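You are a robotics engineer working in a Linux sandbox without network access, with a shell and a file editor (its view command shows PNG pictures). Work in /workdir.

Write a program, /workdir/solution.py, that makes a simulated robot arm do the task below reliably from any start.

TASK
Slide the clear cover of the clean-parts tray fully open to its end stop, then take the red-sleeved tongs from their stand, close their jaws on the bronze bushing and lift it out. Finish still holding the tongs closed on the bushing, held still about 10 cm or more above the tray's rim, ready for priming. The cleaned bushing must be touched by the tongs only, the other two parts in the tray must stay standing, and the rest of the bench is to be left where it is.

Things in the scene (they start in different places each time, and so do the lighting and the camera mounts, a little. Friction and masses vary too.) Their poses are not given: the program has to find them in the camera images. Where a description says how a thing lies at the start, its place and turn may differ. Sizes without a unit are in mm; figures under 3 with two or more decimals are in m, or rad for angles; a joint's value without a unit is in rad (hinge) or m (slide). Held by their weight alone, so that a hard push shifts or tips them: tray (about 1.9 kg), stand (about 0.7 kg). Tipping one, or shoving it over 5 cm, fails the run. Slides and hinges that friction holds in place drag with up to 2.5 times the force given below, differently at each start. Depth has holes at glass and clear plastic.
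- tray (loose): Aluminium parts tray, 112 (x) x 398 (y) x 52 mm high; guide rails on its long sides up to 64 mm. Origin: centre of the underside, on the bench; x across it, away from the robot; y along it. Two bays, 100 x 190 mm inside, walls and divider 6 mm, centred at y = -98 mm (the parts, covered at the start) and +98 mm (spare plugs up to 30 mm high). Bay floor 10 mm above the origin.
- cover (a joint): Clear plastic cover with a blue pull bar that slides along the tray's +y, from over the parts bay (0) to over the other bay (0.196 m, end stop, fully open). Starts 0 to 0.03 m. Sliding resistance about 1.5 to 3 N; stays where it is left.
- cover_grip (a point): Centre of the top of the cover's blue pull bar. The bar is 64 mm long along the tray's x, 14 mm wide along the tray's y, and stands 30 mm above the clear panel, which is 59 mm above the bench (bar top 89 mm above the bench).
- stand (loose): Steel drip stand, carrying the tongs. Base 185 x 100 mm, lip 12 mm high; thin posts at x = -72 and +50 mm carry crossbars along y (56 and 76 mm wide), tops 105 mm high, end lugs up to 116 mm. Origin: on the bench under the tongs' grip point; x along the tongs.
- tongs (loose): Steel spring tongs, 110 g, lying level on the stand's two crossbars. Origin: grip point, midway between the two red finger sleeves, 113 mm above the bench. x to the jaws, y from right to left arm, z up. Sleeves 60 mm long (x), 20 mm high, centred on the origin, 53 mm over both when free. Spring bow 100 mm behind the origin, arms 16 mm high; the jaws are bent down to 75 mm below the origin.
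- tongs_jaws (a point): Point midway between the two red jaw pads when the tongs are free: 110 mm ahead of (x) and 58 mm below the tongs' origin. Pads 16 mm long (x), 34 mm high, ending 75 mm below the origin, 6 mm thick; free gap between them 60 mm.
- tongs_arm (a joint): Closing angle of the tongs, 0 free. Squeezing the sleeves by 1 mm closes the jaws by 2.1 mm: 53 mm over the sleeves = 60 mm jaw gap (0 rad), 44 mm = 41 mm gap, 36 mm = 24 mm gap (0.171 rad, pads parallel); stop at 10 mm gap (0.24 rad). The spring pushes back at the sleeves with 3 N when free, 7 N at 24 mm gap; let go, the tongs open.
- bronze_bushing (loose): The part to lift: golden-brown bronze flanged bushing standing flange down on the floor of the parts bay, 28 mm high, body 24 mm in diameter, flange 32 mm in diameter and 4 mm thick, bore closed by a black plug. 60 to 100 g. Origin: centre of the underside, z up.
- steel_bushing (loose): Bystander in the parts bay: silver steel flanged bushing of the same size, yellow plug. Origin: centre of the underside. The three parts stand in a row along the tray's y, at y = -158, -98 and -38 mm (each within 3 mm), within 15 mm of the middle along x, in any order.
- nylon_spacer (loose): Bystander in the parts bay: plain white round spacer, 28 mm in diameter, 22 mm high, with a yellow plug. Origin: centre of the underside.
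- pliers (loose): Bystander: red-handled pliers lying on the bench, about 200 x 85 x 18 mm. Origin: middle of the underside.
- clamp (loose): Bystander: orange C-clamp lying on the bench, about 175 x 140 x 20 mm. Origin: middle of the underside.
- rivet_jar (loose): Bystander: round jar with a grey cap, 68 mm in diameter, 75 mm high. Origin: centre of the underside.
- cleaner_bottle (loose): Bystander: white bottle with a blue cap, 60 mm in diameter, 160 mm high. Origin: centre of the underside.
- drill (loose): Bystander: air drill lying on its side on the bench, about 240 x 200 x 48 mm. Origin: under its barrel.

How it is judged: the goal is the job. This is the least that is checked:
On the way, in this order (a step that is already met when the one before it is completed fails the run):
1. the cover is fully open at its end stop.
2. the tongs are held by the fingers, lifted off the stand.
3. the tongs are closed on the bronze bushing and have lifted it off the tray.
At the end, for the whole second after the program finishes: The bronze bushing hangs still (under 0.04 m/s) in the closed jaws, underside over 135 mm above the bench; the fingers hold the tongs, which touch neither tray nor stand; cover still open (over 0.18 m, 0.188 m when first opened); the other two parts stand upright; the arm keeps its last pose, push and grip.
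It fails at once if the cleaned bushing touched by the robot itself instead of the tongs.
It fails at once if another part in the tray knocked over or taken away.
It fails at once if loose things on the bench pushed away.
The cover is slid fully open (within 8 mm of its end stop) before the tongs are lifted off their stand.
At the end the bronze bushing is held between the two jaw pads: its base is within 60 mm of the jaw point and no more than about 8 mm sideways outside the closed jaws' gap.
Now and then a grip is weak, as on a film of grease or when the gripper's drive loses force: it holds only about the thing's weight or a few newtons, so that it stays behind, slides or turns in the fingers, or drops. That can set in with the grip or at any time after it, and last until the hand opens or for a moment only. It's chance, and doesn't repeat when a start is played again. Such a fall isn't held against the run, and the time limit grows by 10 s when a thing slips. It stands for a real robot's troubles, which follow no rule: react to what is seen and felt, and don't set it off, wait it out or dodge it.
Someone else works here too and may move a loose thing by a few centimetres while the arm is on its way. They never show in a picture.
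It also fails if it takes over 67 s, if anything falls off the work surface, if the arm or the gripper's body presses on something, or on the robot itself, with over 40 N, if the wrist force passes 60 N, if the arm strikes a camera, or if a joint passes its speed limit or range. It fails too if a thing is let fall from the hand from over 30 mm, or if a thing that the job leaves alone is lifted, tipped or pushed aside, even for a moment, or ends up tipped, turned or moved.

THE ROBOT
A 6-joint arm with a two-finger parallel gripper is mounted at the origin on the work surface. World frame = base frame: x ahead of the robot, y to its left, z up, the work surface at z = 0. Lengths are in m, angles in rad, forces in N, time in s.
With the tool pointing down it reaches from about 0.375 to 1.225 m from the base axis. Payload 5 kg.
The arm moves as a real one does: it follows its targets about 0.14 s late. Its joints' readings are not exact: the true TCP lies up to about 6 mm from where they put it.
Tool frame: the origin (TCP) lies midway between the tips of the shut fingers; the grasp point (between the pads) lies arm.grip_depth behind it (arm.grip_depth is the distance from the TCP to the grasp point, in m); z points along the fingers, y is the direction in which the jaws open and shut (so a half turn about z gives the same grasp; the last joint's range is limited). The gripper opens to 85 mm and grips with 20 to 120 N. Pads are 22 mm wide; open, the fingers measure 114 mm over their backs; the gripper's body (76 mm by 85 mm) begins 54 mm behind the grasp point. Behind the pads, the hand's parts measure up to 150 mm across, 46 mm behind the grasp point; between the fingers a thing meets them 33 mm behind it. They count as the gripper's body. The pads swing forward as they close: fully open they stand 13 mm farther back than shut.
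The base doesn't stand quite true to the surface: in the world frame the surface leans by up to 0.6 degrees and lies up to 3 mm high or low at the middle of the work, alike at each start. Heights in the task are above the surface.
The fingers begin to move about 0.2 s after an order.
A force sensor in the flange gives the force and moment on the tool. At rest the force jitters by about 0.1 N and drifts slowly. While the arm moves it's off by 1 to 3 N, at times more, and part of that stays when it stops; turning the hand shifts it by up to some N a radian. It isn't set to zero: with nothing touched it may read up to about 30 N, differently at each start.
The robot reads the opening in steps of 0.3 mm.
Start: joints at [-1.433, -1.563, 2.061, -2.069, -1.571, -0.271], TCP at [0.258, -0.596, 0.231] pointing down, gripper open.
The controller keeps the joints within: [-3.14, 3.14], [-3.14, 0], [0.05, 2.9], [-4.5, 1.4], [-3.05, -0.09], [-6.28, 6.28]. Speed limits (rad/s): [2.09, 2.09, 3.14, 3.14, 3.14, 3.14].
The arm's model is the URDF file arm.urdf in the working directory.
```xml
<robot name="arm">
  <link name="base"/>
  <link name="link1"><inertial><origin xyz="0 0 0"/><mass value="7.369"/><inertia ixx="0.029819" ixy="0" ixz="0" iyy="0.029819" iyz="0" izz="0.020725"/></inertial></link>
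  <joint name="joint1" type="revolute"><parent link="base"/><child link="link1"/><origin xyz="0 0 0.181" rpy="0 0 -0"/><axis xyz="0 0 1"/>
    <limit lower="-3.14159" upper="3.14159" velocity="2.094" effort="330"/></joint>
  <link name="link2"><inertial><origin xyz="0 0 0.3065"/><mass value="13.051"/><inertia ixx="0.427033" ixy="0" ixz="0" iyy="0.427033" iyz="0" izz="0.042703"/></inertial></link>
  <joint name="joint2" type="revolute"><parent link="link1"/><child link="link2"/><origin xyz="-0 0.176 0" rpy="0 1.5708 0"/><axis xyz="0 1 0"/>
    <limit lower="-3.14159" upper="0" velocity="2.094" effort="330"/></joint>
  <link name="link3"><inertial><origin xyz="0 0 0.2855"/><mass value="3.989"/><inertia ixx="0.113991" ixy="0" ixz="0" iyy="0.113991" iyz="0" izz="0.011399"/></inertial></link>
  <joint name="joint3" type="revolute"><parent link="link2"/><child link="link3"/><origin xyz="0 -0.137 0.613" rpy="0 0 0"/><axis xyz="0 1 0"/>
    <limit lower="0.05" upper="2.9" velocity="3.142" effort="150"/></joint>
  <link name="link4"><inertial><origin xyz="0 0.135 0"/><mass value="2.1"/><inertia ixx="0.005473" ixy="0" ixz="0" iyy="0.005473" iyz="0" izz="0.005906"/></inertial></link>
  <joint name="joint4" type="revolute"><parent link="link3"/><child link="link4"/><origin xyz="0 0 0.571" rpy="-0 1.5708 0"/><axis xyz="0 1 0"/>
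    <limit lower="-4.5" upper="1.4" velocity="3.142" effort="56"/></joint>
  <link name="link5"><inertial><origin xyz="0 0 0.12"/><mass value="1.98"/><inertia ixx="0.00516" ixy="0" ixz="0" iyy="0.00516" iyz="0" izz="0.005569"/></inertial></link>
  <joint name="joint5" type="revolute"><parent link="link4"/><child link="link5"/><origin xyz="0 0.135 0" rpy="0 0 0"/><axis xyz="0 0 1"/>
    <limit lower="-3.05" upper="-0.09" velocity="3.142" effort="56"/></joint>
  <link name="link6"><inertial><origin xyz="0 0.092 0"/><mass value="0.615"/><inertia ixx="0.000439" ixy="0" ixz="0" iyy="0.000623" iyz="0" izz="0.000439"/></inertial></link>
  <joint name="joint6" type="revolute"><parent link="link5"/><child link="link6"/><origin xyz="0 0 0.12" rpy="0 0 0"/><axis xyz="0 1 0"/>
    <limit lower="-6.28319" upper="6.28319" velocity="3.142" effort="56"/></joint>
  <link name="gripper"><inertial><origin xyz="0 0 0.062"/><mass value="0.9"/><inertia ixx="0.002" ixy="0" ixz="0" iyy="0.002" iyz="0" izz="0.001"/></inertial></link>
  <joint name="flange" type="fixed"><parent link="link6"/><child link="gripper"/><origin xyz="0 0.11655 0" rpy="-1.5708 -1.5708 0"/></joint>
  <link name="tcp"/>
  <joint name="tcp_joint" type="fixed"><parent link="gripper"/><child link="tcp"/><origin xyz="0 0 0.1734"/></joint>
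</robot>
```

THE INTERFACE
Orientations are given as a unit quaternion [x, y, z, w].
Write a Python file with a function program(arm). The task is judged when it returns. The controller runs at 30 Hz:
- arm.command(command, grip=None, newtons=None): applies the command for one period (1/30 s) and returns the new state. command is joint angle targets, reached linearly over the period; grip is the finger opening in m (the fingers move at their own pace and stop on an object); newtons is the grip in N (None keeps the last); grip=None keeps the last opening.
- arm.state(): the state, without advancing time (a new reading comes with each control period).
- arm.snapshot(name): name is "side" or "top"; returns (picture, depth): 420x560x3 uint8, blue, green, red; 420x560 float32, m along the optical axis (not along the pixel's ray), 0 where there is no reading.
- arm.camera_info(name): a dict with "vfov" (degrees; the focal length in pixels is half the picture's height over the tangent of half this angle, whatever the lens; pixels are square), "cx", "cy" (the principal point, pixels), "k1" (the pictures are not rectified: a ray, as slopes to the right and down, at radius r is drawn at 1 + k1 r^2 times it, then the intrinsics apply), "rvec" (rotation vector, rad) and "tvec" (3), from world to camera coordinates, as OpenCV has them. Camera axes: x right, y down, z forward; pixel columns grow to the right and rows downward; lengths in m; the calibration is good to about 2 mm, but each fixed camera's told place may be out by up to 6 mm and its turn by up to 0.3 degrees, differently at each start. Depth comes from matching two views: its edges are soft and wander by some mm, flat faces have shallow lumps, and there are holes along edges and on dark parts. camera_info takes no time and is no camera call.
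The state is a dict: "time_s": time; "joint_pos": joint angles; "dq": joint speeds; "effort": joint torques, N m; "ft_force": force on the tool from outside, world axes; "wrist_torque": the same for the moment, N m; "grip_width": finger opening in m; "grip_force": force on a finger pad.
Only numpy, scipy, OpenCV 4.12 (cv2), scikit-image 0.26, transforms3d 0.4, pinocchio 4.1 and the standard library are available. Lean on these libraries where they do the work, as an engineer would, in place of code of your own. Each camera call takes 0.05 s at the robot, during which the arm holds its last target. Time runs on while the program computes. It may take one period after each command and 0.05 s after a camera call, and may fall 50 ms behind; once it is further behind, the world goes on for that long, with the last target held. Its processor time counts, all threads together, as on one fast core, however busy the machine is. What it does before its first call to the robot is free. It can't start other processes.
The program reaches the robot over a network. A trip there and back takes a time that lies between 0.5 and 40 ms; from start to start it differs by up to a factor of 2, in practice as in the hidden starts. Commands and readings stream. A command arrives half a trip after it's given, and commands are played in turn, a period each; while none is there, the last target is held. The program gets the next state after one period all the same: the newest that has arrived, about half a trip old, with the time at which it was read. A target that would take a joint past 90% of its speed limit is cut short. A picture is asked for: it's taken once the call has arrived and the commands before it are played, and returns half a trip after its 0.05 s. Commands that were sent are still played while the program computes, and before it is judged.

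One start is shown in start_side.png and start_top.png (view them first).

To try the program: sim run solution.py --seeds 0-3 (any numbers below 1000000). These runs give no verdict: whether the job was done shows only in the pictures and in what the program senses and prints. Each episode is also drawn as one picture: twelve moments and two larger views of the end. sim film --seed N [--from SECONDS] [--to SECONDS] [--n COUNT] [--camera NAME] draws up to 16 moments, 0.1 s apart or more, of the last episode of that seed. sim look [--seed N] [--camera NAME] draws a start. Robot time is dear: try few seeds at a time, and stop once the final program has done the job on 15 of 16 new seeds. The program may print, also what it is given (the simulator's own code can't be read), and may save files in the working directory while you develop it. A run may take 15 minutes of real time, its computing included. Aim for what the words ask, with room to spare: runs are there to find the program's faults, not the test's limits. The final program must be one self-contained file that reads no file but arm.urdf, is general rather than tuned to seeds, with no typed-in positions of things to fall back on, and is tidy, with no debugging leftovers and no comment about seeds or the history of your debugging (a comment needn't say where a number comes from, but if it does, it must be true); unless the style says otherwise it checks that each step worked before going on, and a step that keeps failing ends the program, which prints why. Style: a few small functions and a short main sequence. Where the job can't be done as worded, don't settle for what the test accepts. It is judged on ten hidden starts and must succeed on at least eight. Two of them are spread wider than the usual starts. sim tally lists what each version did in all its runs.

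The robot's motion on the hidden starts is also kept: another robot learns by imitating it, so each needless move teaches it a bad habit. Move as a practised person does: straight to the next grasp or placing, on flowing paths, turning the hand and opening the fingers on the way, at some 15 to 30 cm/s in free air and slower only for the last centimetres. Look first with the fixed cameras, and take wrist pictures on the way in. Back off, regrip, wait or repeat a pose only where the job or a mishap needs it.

View /workdir/start_side.png

View /workdir/start_top.png

```bash
cd /workdir; ls -la; sim --help; sim run --help; sim look --help; sim film --help; nproc
```

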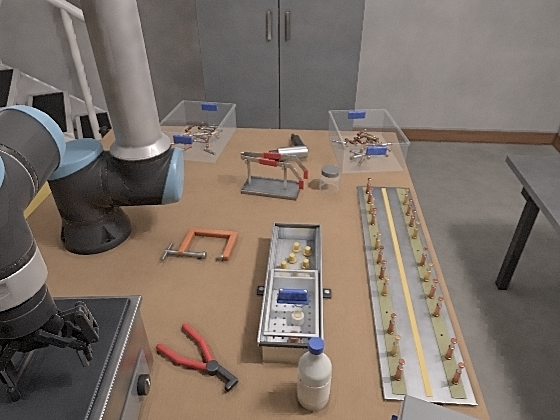

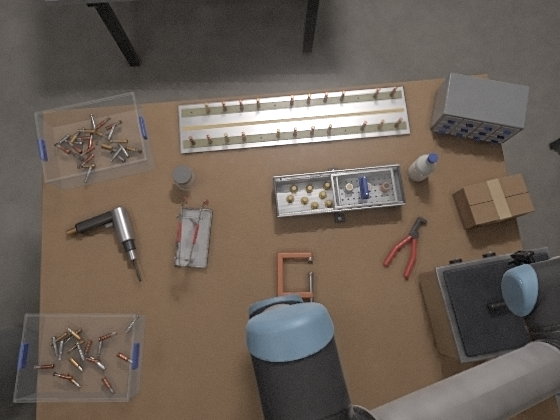

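```text
total 692
drwxr-xr-x  3 agent agent   4096 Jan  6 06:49 .
drwxr-xr-x 23 root  root    4096 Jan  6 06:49 ..
-rw-r--r--  1 agent agent   2861 Jan  1  1970 arm.urdf
drwxr-xr-x  2 agent agent   4096 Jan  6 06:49 pics
-rw-r--r--  1 agent agent 359617 Jan  1  1970 start_side.png
-rw-r--r--  1 agent agent 328465 Jan  1  1970 start_top.png
usage: sim [-h] {run,look,film,tally} ...

positional arguments:
  {run,look,film,tally}

options:
  -h, --help            show this help message and exit
usage: sim run [-h] [--seeds SEEDS] [--film] program

positional arguments:
  program

options:
  -h, --help     show this help message and exit
  --seeds SEEDS
  --film
usage: sim look [-h] [--seed SEED] [--camera CAMERA]

options:
  -h, --help       show this help message and exit
  --seed SEED
  --camera CAMERA
usage: sim film [-h] [--seed SEED] [--from START] [--to STOP] [--n N]
                [--camera CAMERA]

options:
  -h, --help       show this help message and exit
  --seed SEED
  --from START
  --to STOP
  --n N
  --camera CAMERA
4
```

```bash
cd /workdir; mkdir -p data; cat > grab.py <<'E'
import numpy as np, pickle, glob
def program(arm):
    d={}
    for n in ("top","side"):
        d[n]=[arm.snapshot(n) for _ in range(2)]
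        d[n+"_info"]=arm.camera_info(n)
    d["state"]=arm.state()
    k=len(glob.glob("data/g*.pkl"))
    pickle.dump(d,open(f"data/g{k}.pkl","wb"))
    print(k,d["top_info"],d["side_info"],d["state"],arm.grip_depth, [a for a in dir(arm) if a[0]!='_'])
E
time sim run grab.py --seeds 0-7; ls pics data; sim tally; sim look --seed 1
```

```text
seed 0: ran (1.59 s)
  peaks (forces smoothed over 0.04 s; joint_speed as a share of its limit): {'wrist_N': 0.07, 'joint_speed': 0.0}
  printed:
    1 {'vfov': 49.50555958928354, 'cx': 272.3523707544586, 'cy': 209.5637995456043, 'k1': 0.05316962945335643, 'rvec': array([ 2.08912428, -2.13694299,  0.22786999]), 'tvec': array([0.01907297, 0.52718389, 1.32551196])} {'vfov': 51.897426769846156, 'cx': 281.2470709045381, 'cy': 207.6129810586062, 'k1': -0.001395536694972764, 'rvec': array([ 2.16975477,  0.10108739, -0.04044791]), 'tvec': array([-0.52117519,  0.05078967,  1.21673594])} {'time_s': 0.2833, 'joint_pos': array([-1.43299387, -1.56330041,  2.06119636, -2.06880251, -1.57080207,
           -0.27100907]), 'dq': array([3.72079577e-04, 1.51644183e-03, 8.03716845e-05, 1.11758978e-03,
           3.50642879e-04, 3.56747269e-04]), 'effort': array([ 1.14516269e-01, -4.30596404e+01, -4.11693983e+01, -4.06984070e+00,
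           -1.98407957e-02,  3.34574771e-02]), 'ft_force': array([  5.2369675,   9.7485067, -16.5995077]), 'wrist_torque': array([ 0.32030995, -0.02253768,  0.09396774]), 'grip_force': 0.0, 'grip_width': 0.085263} 0.0187 ['IKError', 'camera_info', 'command', 'grip_depth', 'snapshot', 'state']
seed 1: ran (1.61 s)
  peaks (forces smoothed over 0.04 s; joint_speed as a share of its limit): {'wrist_N': 0.07, 'joint_speed': 0.0}
  printed:
    0 {'vfov': 49.50555958928354, 'cx': 272.3523707544586, 'cy': 209.5637995456043, 'k1': 0.05316962945335643, 'rvec': array([ 2.06679748, -2.14642342,  0.22825819]), 'tvec': array([0.04294301, 0.52242262, 1.34621731])} {'vfov': 51.897426769846156, 'cx': 281.2470709045381, 'cy': 207.6129810586062, 'k1': -0.001395536694972764, 'rvec': array([ 2.18511731,  0.06185615, -0.06235624]), 'tvec': array([-0.5181106 ,  0.07368642,  1.21452226])} {'time_s': 0.3, 'joint_pos': array([-1.43300933, -1.56329683,  2.06119708, -2.0688051 , -1.57079459,
           -0.27100091]), 'dq': array([-0.00075807, -0.00054154, -0.00102367,  0.00047236, -0.00117732,
           -0.00097455]), 'effort': array([ 1.20655212e-01, -4.30770019e+01, -4.11678043e+01, -4.09231258e+00,
           -1.15569100e-02,  1.00387859e-02]), 'ft_force': array([ 1.34391821, -9.63683845, -4.35808375]), 'wrist_torque': array([ 0.02234671, -0.00063025,  0.00916942]), 'grip_force': 0.0, 'grip_width': 0.085263} 0.0187 ['IKError', 'camera_info', 'command', 'grip_depth', 'snapshot', 'state']
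seed 2: ran (1.58 s)
  peaks (forces smoothed over 0.04 s; joint_speed as a share of its limit): {'wrist_N': 0.07, 'joint_speed': 0.0}
  printed:
    2 {'vfov': 49.50555958928354, 'cx': 272.3523707544586, 'cy': 209.5637995456043, 'k1': 0.05316962945335643, 'rvec': array([ 2.0213839 , -2.20625705,  0.2450179 ]), 'tvec': array([0.0551503 , 0.52889317, 1.35120406])} {'vfov': 51.897426769846156, 'cx': 281.2470709045381, 'cy': 207.6129810586062, 'k1': -0.001395536694972764, 'rvec': array([ 2.21023053,  0.09433733, -0.02843717]), 'tvec': array([-0.53160395,  0.04293645,  1.21888438])} {'time_s': 0.275, 'joint_pos': array([-1.43300133, -1.5633058 ,  2.06120091, -2.06880907, -1.57079551,
           -0.27099733]), 'dq': array([-1.49073341e-04, -1.99601816e-03, -2.25995716e-05, -9.78505689e-05,
           -4.86264072e-04, -4.73979118e-04]), 'effort': array([ 1.59160256e-01, -4.31034924e+01, -4.11561935e+01, -4.09177058e+00,
           -4.12039276e-04, -9.13317796e-03]), 'ft_force': array([ -0.6024558 ,  -3.50564717, -14.18793533]), 'wrist_torque': array([ 0.10158094, -0.21386066,  0.05680398]), 'grip_force': 0.0, 'grip_width': 0.085263} 0.0187 ['IKError', 'camera_info', 'command', 'grip_depth', 'snapshot', 'state']
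seed 3: ran (1.58 s)
  peaks (forces smoothed over 0.04 s; joint_speed as a share of its limit): {'wrist_N': 0.07, 'joint_speed': 0.0}
  printed:
    3 {'vfov': 49.50555958928354, 'cx': 272.3523707544586, 'cy': 209.5637995456043, 'k1': 0.05316962945335643, 'rvec': array([ 2.14749124, -2.09834881,  0.19763432]), 'tvec': array([0.021083  , 0.50936385, 1.36256174])} {'vfov': 51.897426769846156, 'cx': 281.2470709045381, 'cy': 207.6129810586062, 'k1': -0.001395536694972764, 'rvec': array([ 2.1788276 ,  0.09561687, -0.03657965]), 'tvec': array([-0.50837516,  0.0566245 ,  1.1942092 ])} {'time_s': 0.275, 'joint_pos': array([-1.43299439, -1.56329928,  2.06119574, -2.06879975, -1.57080439,
           -0.2709979 ]), 'dq': array([ 0.00017242, -0.00158017, -0.00042323, -0.00014835, -0.00167926,
            0.00153324]), 'effort': array([ 1.30014392e-01, -4.31156441e+01, -4.11588717e+01, -4.08551737e+00,
           -1.46948430e-02,  2.27480239e-02]), 'ft_force': array([4.55189852, 0.01085862, 0.4200606 ]), 'wrist_torque': array([ 0.00490724, -0.05347806,  0.02966197]), 'grip_force': 0.0, 'grip_width': 0.085263} 0.0187 ['IKError', 'camera_info', 'command', 'grip_depth', 'snapshot', 'state']
seed 4: ran (1.63 s)
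  peaks (forces smoothed over 0.04 s; joint_speed as a share of its limit): {'wrist_N': 0.07, 'joint_speed': 0.0}
  printed:
    7 {'vfov': 49.50555958928354, 'cx': 272.3523707544586, 'cy': 209.5637995456043, 'k1': 0.05316962945335643, 'rvec': array([ 2.18790024, -2.02290413,  0.23010561]), 'tvec': array([-0.01501672,  0.52669333,  1.34878504])} {'vfov': 51.897426769846156, 'cx': 281.2470709045381, 'cy': 207.6129810586062, 'k1': -0.001395536694972764, 'rvec': array([ 2.17706745,  0.14196942, -0.07057344]), 'tvec': array([-0.48958399,  0.04677678,  1.26422864])} {'time_s': 0.3167, 'joint_pos': array([-1.43299846, -1.56329308,  2.06119963, -2.06880473, -1.57080114,
           -0.27100361]), 'dq': array([-6.74518936e-04, -3.38739685e-05, -1.33865929e-03,  1.20834885e-03,
           -5.33677225e-04,  2.80759015e-04]), 'effort': array([ 1.49209287e-01, -4.30558853e+01, -4.11765696e+01, -4.07355711e+00,
           -1.73819846e-02, -2.59639736e-02]), 'ft_force': array([-11.68328894,  -0.9818838 ,  -3.40486448]), 'wrist_torque': array([-0.05037871,  0.31984934,  0.08109449]), 'grip_force': 0.0, 'grip_width': 0.085263} 0.0187 ['IKError', 'camera_info', 'command', 'grip_depth', 'snapshot', 'state']
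seed 5: ran (1.64 s)
  peaks (forces smoothed over 0.04 s; joint_speed as a share of its limit): {'wrist_N': 0.07, 'joint_speed': 0.0}
  printed:
    4 {'vfov': 49.50555958928354, 'cx': 272.3523707544586, 'cy': 209.5637995456043, 'k1': 0.05316962945335643, 'rvec': array([ 2.01553386, -2.21477849,  0.23254629]), 'tvec': array([0.05889967, 0.51495354, 1.34097373])} {'vfov': 51.897426769846156, 'cx': 281.2470709045381, 'cy': 207.6129810586062, 'k1': -0.001395536694972764, 'rvec': array([ 2.17182477,  0.05820939, -0.05701773]), 'tvec': array([-0.50713413,  0.09296789,  1.21542143])} {'time_s': 0.325, 'joint_pos': array([-1.43299913, -1.56329829,  2.06119752, -2.06880035, -1.57079114,
           -0.2709935 ]), 'dq': array([-0.00149681, -0.00036632, -0.00079763,  0.00103675, -0.00038419,
           -0.00134799]), 'effort': array([ 1.35069972e-01, -4.30550525e+01, -4.11408700e+01, -4.08458636e+00,
            3.22557112e-03, -2.69167662e-03]), 'ft_force': array([  2.1005648 , -11.59594788,  -2.48339716]), 'wrist_torque': array([-0.79691516, -0.08376831, -0.3273082 ]), 'grip_force': 0.0, 'grip_width': 0.085263} 0.0187 ['IKError', 'camera_info', 'command', 'grip_depth', 'snapshot', 'state']
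seed 6: ran (1.57 s)
  peaks (forces smoothed over 0.04 s; joint_speed as a share of its limit): {'wrist_N': 0.07, 'joint_speed': 0.0}
  printed:
    6 {'vfov': 49.50555958928354, 'cx': 272.3523707544586, 'cy': 209.5637995456043, 'k1': 0.05316962945335643, 'rvec': array([ 2.13611418, -2.10755117,  0.21717353]), 'tvec': array([-0.00230516,  0.53168858,  1.34293387])} {'vfov': 51.897426769846156, 'cx': 281.2470709045381, 'cy': 207.6129810586062, 'k1': -0.001395536694972764, 'rvec': array([ 2.16230248,  0.14276978, -0.03731998]), 'tvec': array([-0.50668337,  0.05243032,  1.23037486])} {'time_s': 0.2667, 'joint_pos': array([-1.43299938, -1.56329631,  2.06120074, -2.06879258, -1.57079863,
           -0.27100347]), 'dq': array([ 0.00033203, -0.0012928 ,  0.00139375, -0.00091029,  0.00184539,
           -0.00010238]), 'effort': array([ 1.01388917e-01, -4.30672533e+01, -4.11587131e+01, -4.12562435e+00,
            1.33356047e-02,  5.74998173e-03]), 'ft_force': array([-5.18813334, 13.36085731,  1.46104565]), 'wrist_torque': array([ 0.40151061,  0.20371755, -0.4076895 ]), 'grip_force': 0.0, 'grip_width': 0.085263} 0.0187 ['IKError', 'camera_info', 'command', 'grip_depth', 'snapshot', 'state']
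seed 7: ran (1.57 s)
  peaks (forces smoothed over 0.04 s; joint_speed as a share of its limit): {'wrist_N': 0.07, 'joint_speed': 0.0}
  printed:
    5 {'vfov': 49.50555958928354, 'cx': 272.3523707544586, 'cy': 209.5637995456043, 'k1': 0.05316962945335643, 'rvec': array([ 2.20659017, -1.99845457,  0.23520733]), 'tvec': array([-0.0200003 ,  0.52395658,  1.32854966])} {'vfov': 51.897426769846156, 'cx': 281.2470709045381, 'cy': 207.6129810586062, 'k1': -0.001395536694972764, 'rvec': array([ 2.18536278,  0.0621824 , -0.06393022]), 'tvec': array([-0.49717306,  0.06820531,  1.23255569])} {'time_s': 0.2667, 'joint_pos': array([-1.43300312, -1.56330097,  2.06120071, -2.06880067, -1.5707922 ,
           -0.27099445]), 'dq': array([1.87874707e-03, 1.20400518e-03, 1.86303906e-03, 1.24450015e-05,
           1.17685289e-03, 1.51693033e-03]), 'effort': array([ 1.35577121e-01, -4.30420253e+01, -4.11767422e+01, -4.09238180e+00,
           -1.01072890e-03,  4.60252835e-04]), 'ft_force': array([ 2.6973355 , -9.16295253,  1.00466404]), 'wrist_torque': array([-0.21787368, -0.08226685, -0.09052472]), 'grip_force': 0.0, 'grip_width': 0.085263} 0.0187 ['IKError', 'camera_info', 'command', 'grip_depth', 'snapshot', 'state']
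8 run
data:
g0.pkl
g1.pkl
g2.pkl
g3.pkl
g4.pkl
g5.pkl
g6.pkl
g7.pkl

pics:
version 1, grab.py: 8 runs, on seeds 0-7; peak wrist force 0 N, highest fall 0 mm, largest shift of a thing to be left alone 0 mm
The program as it stands hasn't run.
picture: /workdir/pics/look_1.png

real	0m10.322s
user	0m0.024s
sys	0m0.004s
```

```bash
cd /workdir; cat > v.py <<'E'
import pickle,cv2,numpy as np
order=[1,0,2,3,7,4,6,5]
D=[pickle.load(open(f"data/g{k}.pkl","rb")) for k in order]
for i,d in enumerate(D): pickle.dump(d,open(f"data/s{i}.pkl","wb"))
for n in ("top","side"):
    cv2.imwrite(f"pics/all_{n}.png",np.vstack([np.hstack([D[r*3+c][n][0][0] if r*3+c<8 else np.zeros((420,560,3),np.uint8) for c in range(3)]) for r in range(3)]))
d=D[0]
o=[]
for n in ("top","side"):
    z=d[n][0][1]
    c=cv2.applyColorMap(np.clip((z-(1.1 if n=="top" else .6))/(0.4 if n=="top" else 1.2)*255,0,255).astype(np.uint8),cv2.COLORMAP_TURBO);c[z==0]=0
    o.append(cv2.resize(c,None,fx=1.6,fy=1.6,interpolation=0))
    i=d[n+"_info"];R=cv2.Rodrigues(i["rvec"])[0];print(-R.T@i["tvec"])
cv2.imwrite("pics/d.png",np.hstack(o))
E
python3 v.py; rm data/g*
```

View /workdir/pics/all_top.png

View /workdir/pics/all_side.png

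View /workdir/pics/d.png

View /workdir/pics/look_1.png

```text
[0.24014355 0.01752046 1.4061624 ]
[ 0.59831287 -0.92563726  0.73475634]
```

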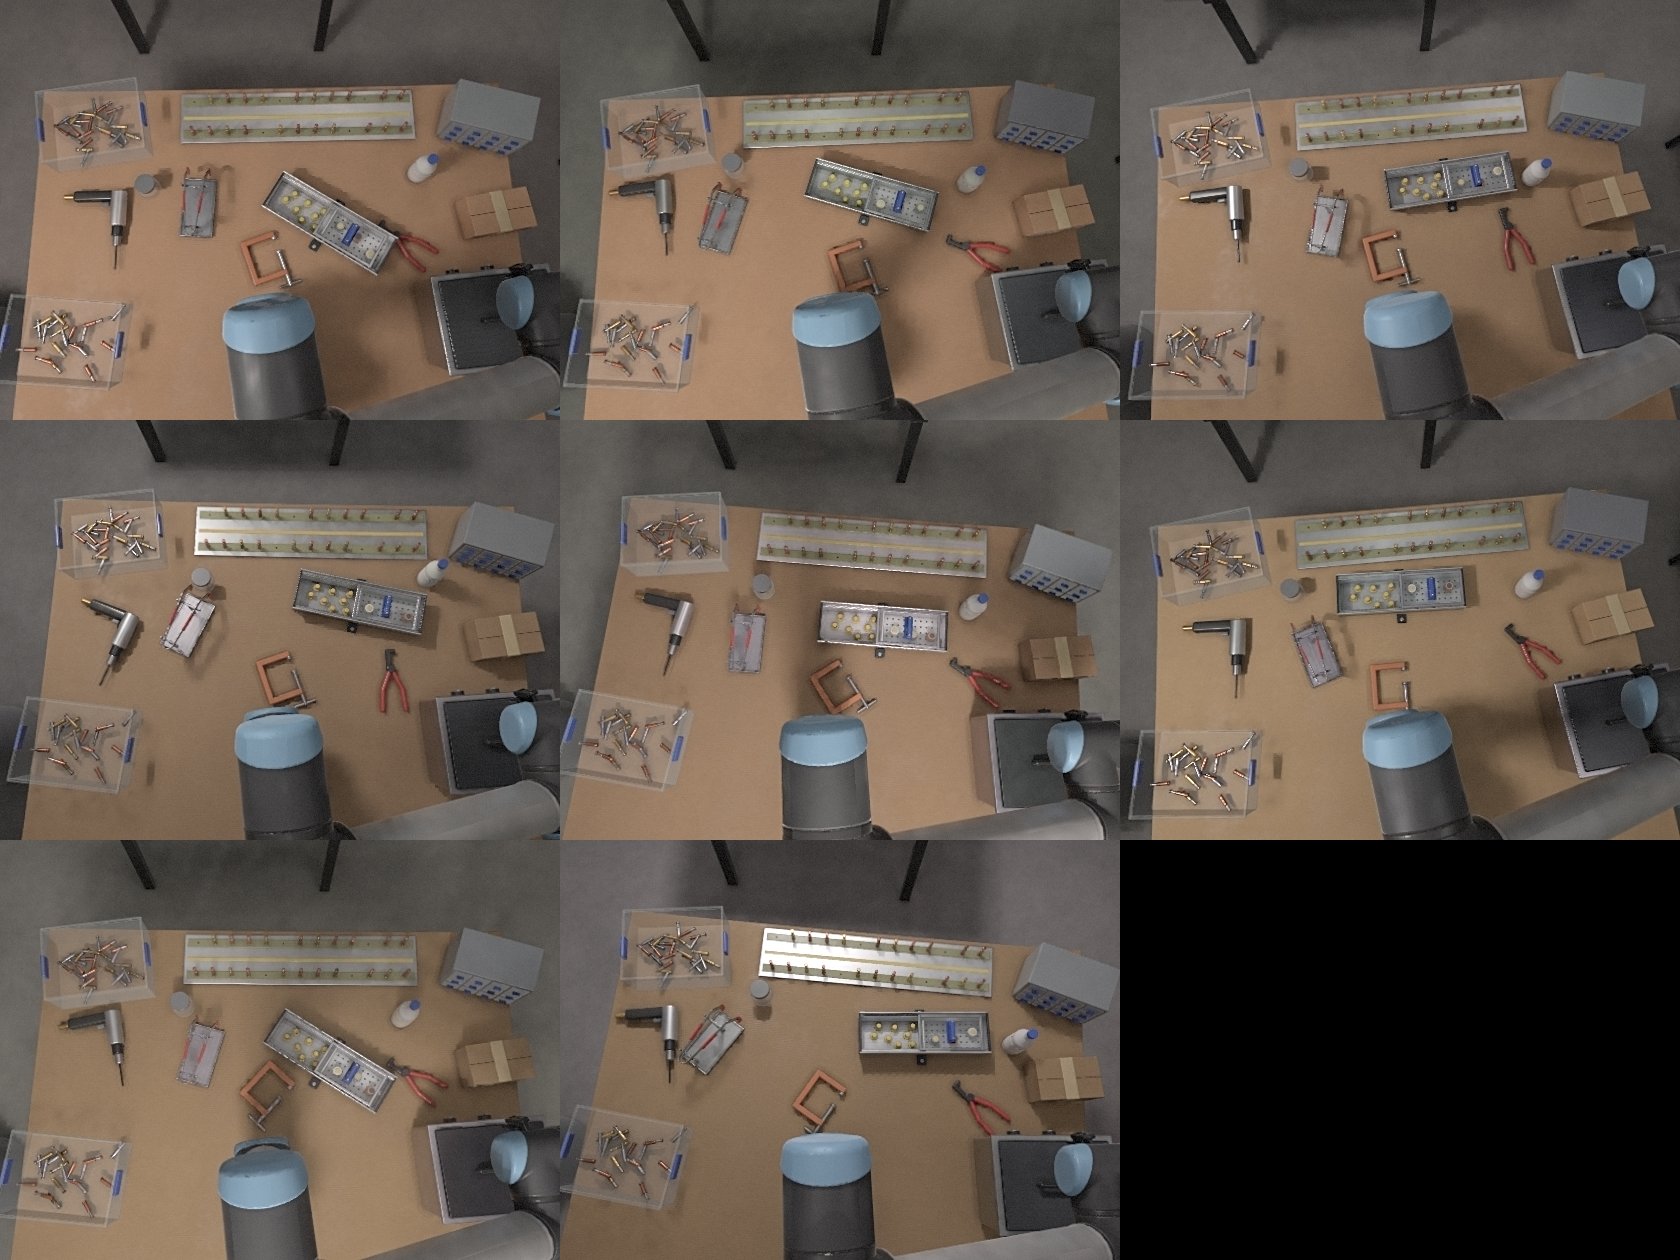

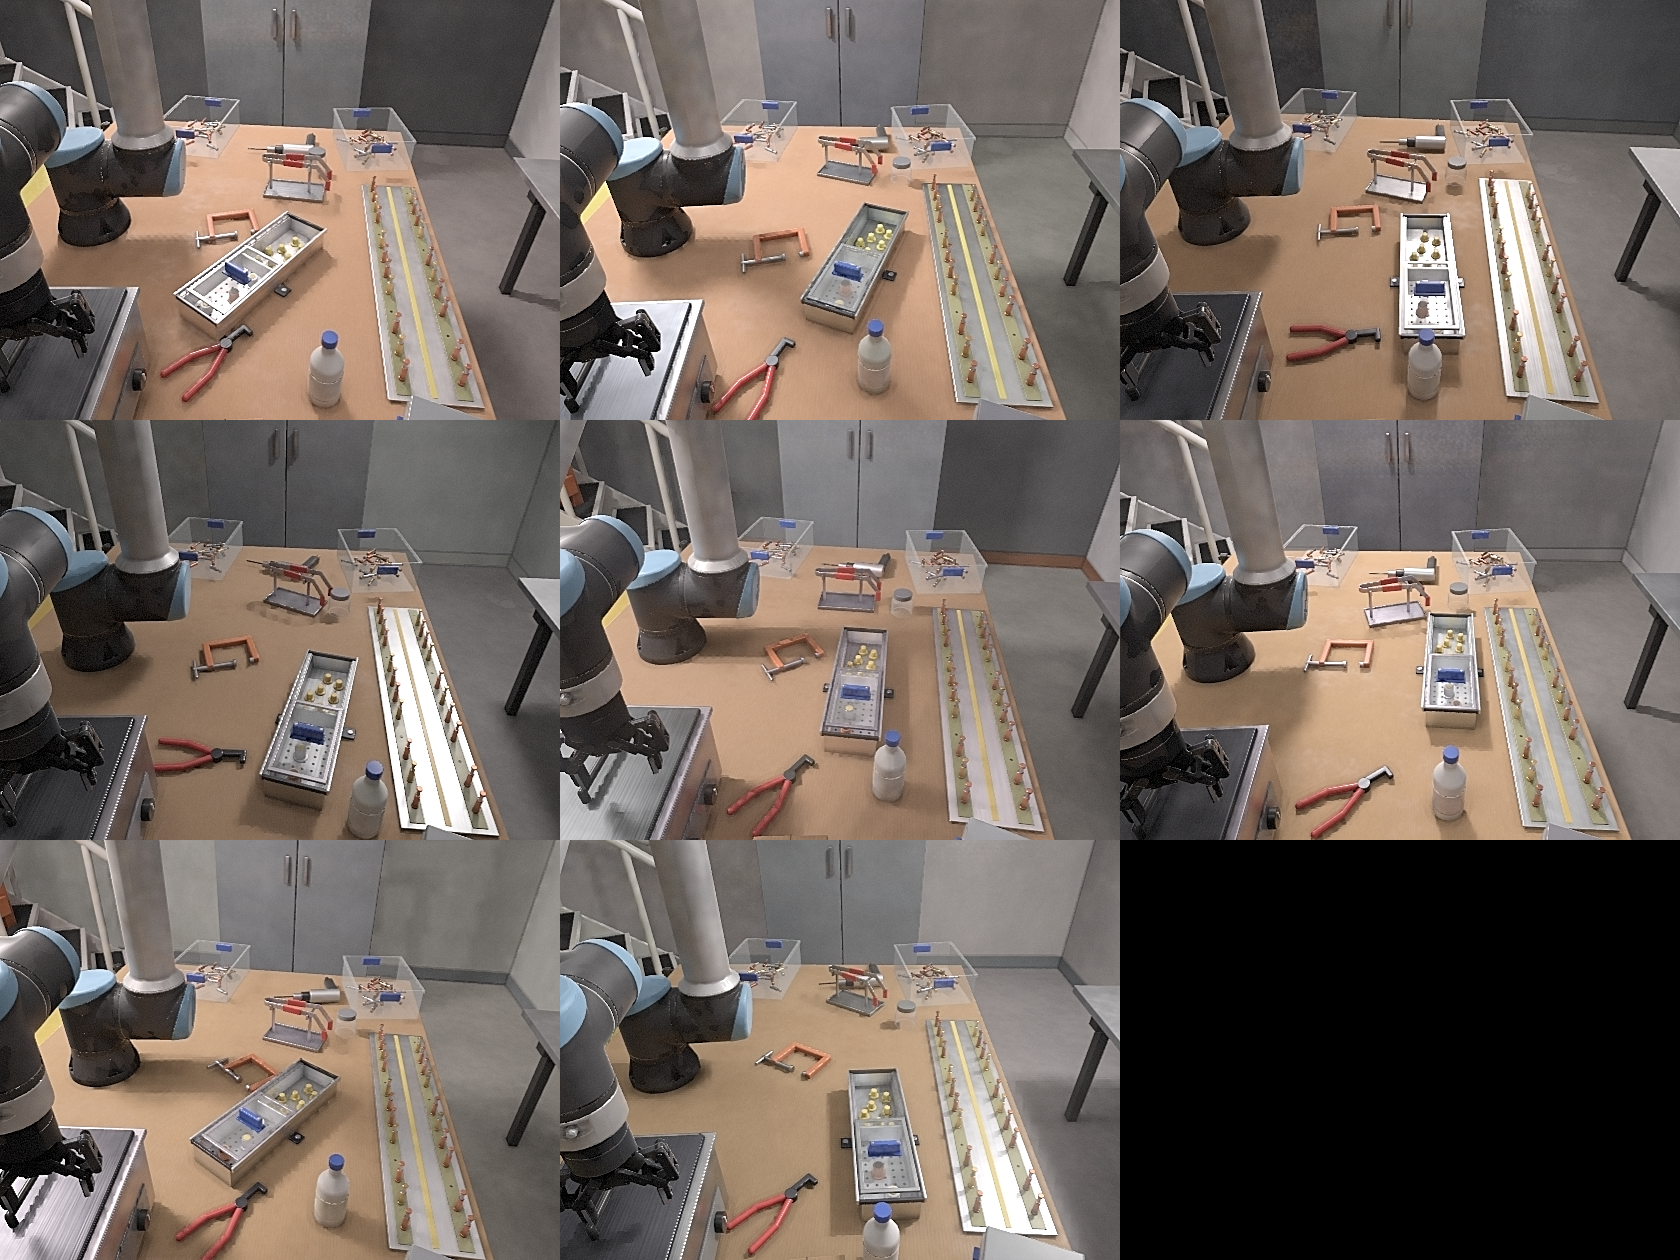

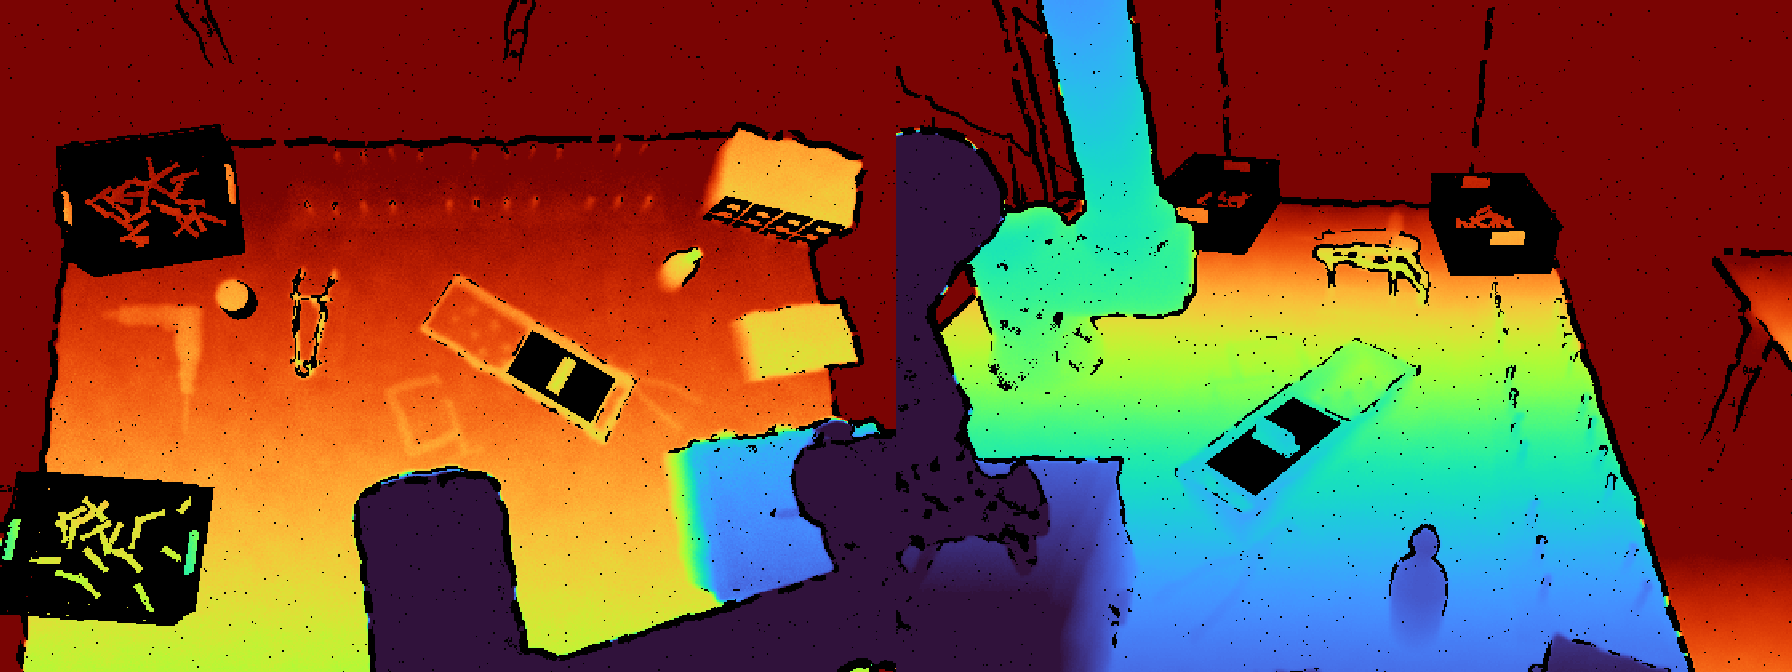

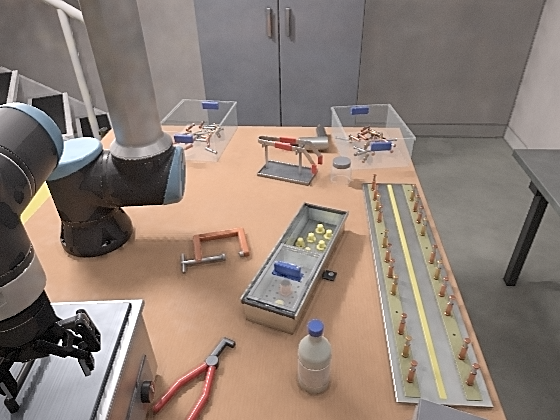

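```bash
cd /workdir; cat > cam.py <<'E'
import pickle,cv2,numpy as np
class Cam:
    def __init__(s,i):
        f=210/np.tan(np.radians(i["vfov"])/2)
        s.K=np.array([[f,0,i["cx"]],[0,f,i["cy"]],[0,0,1]]);s.d=np.array([i["k1"],0,0,0.])
        s.R=cv2.Rodrigues(np.array(i["rvec"]))[0];s.t=np.array(i["tvec"]);s.c=-s.R.T@s.t
        uv=np.stack(np.meshgrid(np.arange(560.),np.arange(420.)),-1)
        r=cv2.undistortPoints(uv.reshape(-1,1,2),s.K,s.d).reshape(420,560,2)
        s.rays=np.dstack([r,np.ones((420,560))])@s.R
    def proj(s,P):
        p=P@s.R.T+s.t;xy=p[...,:2]/p[...,2:];xy=xy*(1+s.d[0]*(xy**2).sum(-1,keepdims=True))
        return xy*s.K[0,0]+s.K[:2,2]
    def cloud(s,z): return s.c+s.rays*z[...,None]
def load(i): return pickle.load(open(f"data/s{i}.pkl","rb"))
def crop(img,uv,w,h,k):
    return cv2.resize(cv2.getRectSubPix(img,(w,h),(float(round(uv[0]))-.5,float(round(uv[1]))-.5)),None,fx=k,fy=k,interpolation=cv2.INTER_CUBIC)
E
cat > v2.py <<'E'
from cam import *
T={0:((330,222),(198,205),(255,275),(297,170)),3:((360,183),(188,205),(310,305),(293,165)),4:((322,207),(187,220),(295,268),(290,165))}
rows=[];rows2=[]
for i,(a,b,c,e) in T.items():
    d=load(i);ct,cs=Cam(d["top_info"]),Cam(d["side_info"])
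    def H(cam,z):
        h=cam.cloud(z)[...,2];o=cv2.applyColorMap(np.clip((h+.01)/.14*255,0,255).astype(np.uint8),cv2.COLORMAP_TURBO);o[z==0]=0;return o
    ht,hs=H(ct,d["top"][0][1]),H(cs,d["side"][0][1])
    rows.append(np.hstack([crop(d["top"][0][0],b,70,90,5),crop(ht,b,70,90,5),crop(d["side"][0][0],e,100,90,5),crop(hs,e,100,90,5)]))
    rows2.append(np.hstack([crop(d["top"][0][0],a,160,110,4),crop(ht,a,160,110,4),crop(d["side"][0][0],c,150,110,4)]))
    for cam,n in((ct,"top"),(cs,"side")):
        P=cam.cloud(d[n][0][1]);m=(abs(P[...,2])<.012)&(P[...,0]>.2)&(P[...,0]<.8)&(abs(P[...,1])<.6)
        Q=P[m]
        for _ in range(4):
            A=np.c_[Q[:,0]-.6,Q[:,1],np.ones(len(Q))];co=np.linalg.lstsq(A,Q[:,2],rcond=None)[0];r=Q[:,2]-A@co;Q=Q[abs(r)<2.5*r.std()]
        print(i,n,co.round(4),r.std(),np.median(abs(d[n][0][1]-d[n][1][1])[m]))
cv2.imwrite("pics/a.png",np.vstack(rows));cv2.imwrite("pics/b.png",np.vstack(rows2))
E
python3 v2.py
```

View /workdir/pics/a.png

View /workdir/pics/b.png

```text
0 top [ 0.0055 -0.0033 -0.0017] 0.003839863774641818 0.0031450987
0 side [-0.0005 -0.0017 -0.0006] 0.002472023604311498 0.0021002293
3 top [ 0.002  -0.0075  0.0044] 0.0034343105167651596 0.0031787753
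3 side [ 0.0067 -0.0058 -0.0071] 0.002702990987836483 0.002037108
4 top [ 0.0035 -0.0039 -0.005 ] 0.0036893598335593575 0.0032148361
4 side [ 0.0013 -0.002  -0.0005] 0.002434992498009749 0.0022485256
```

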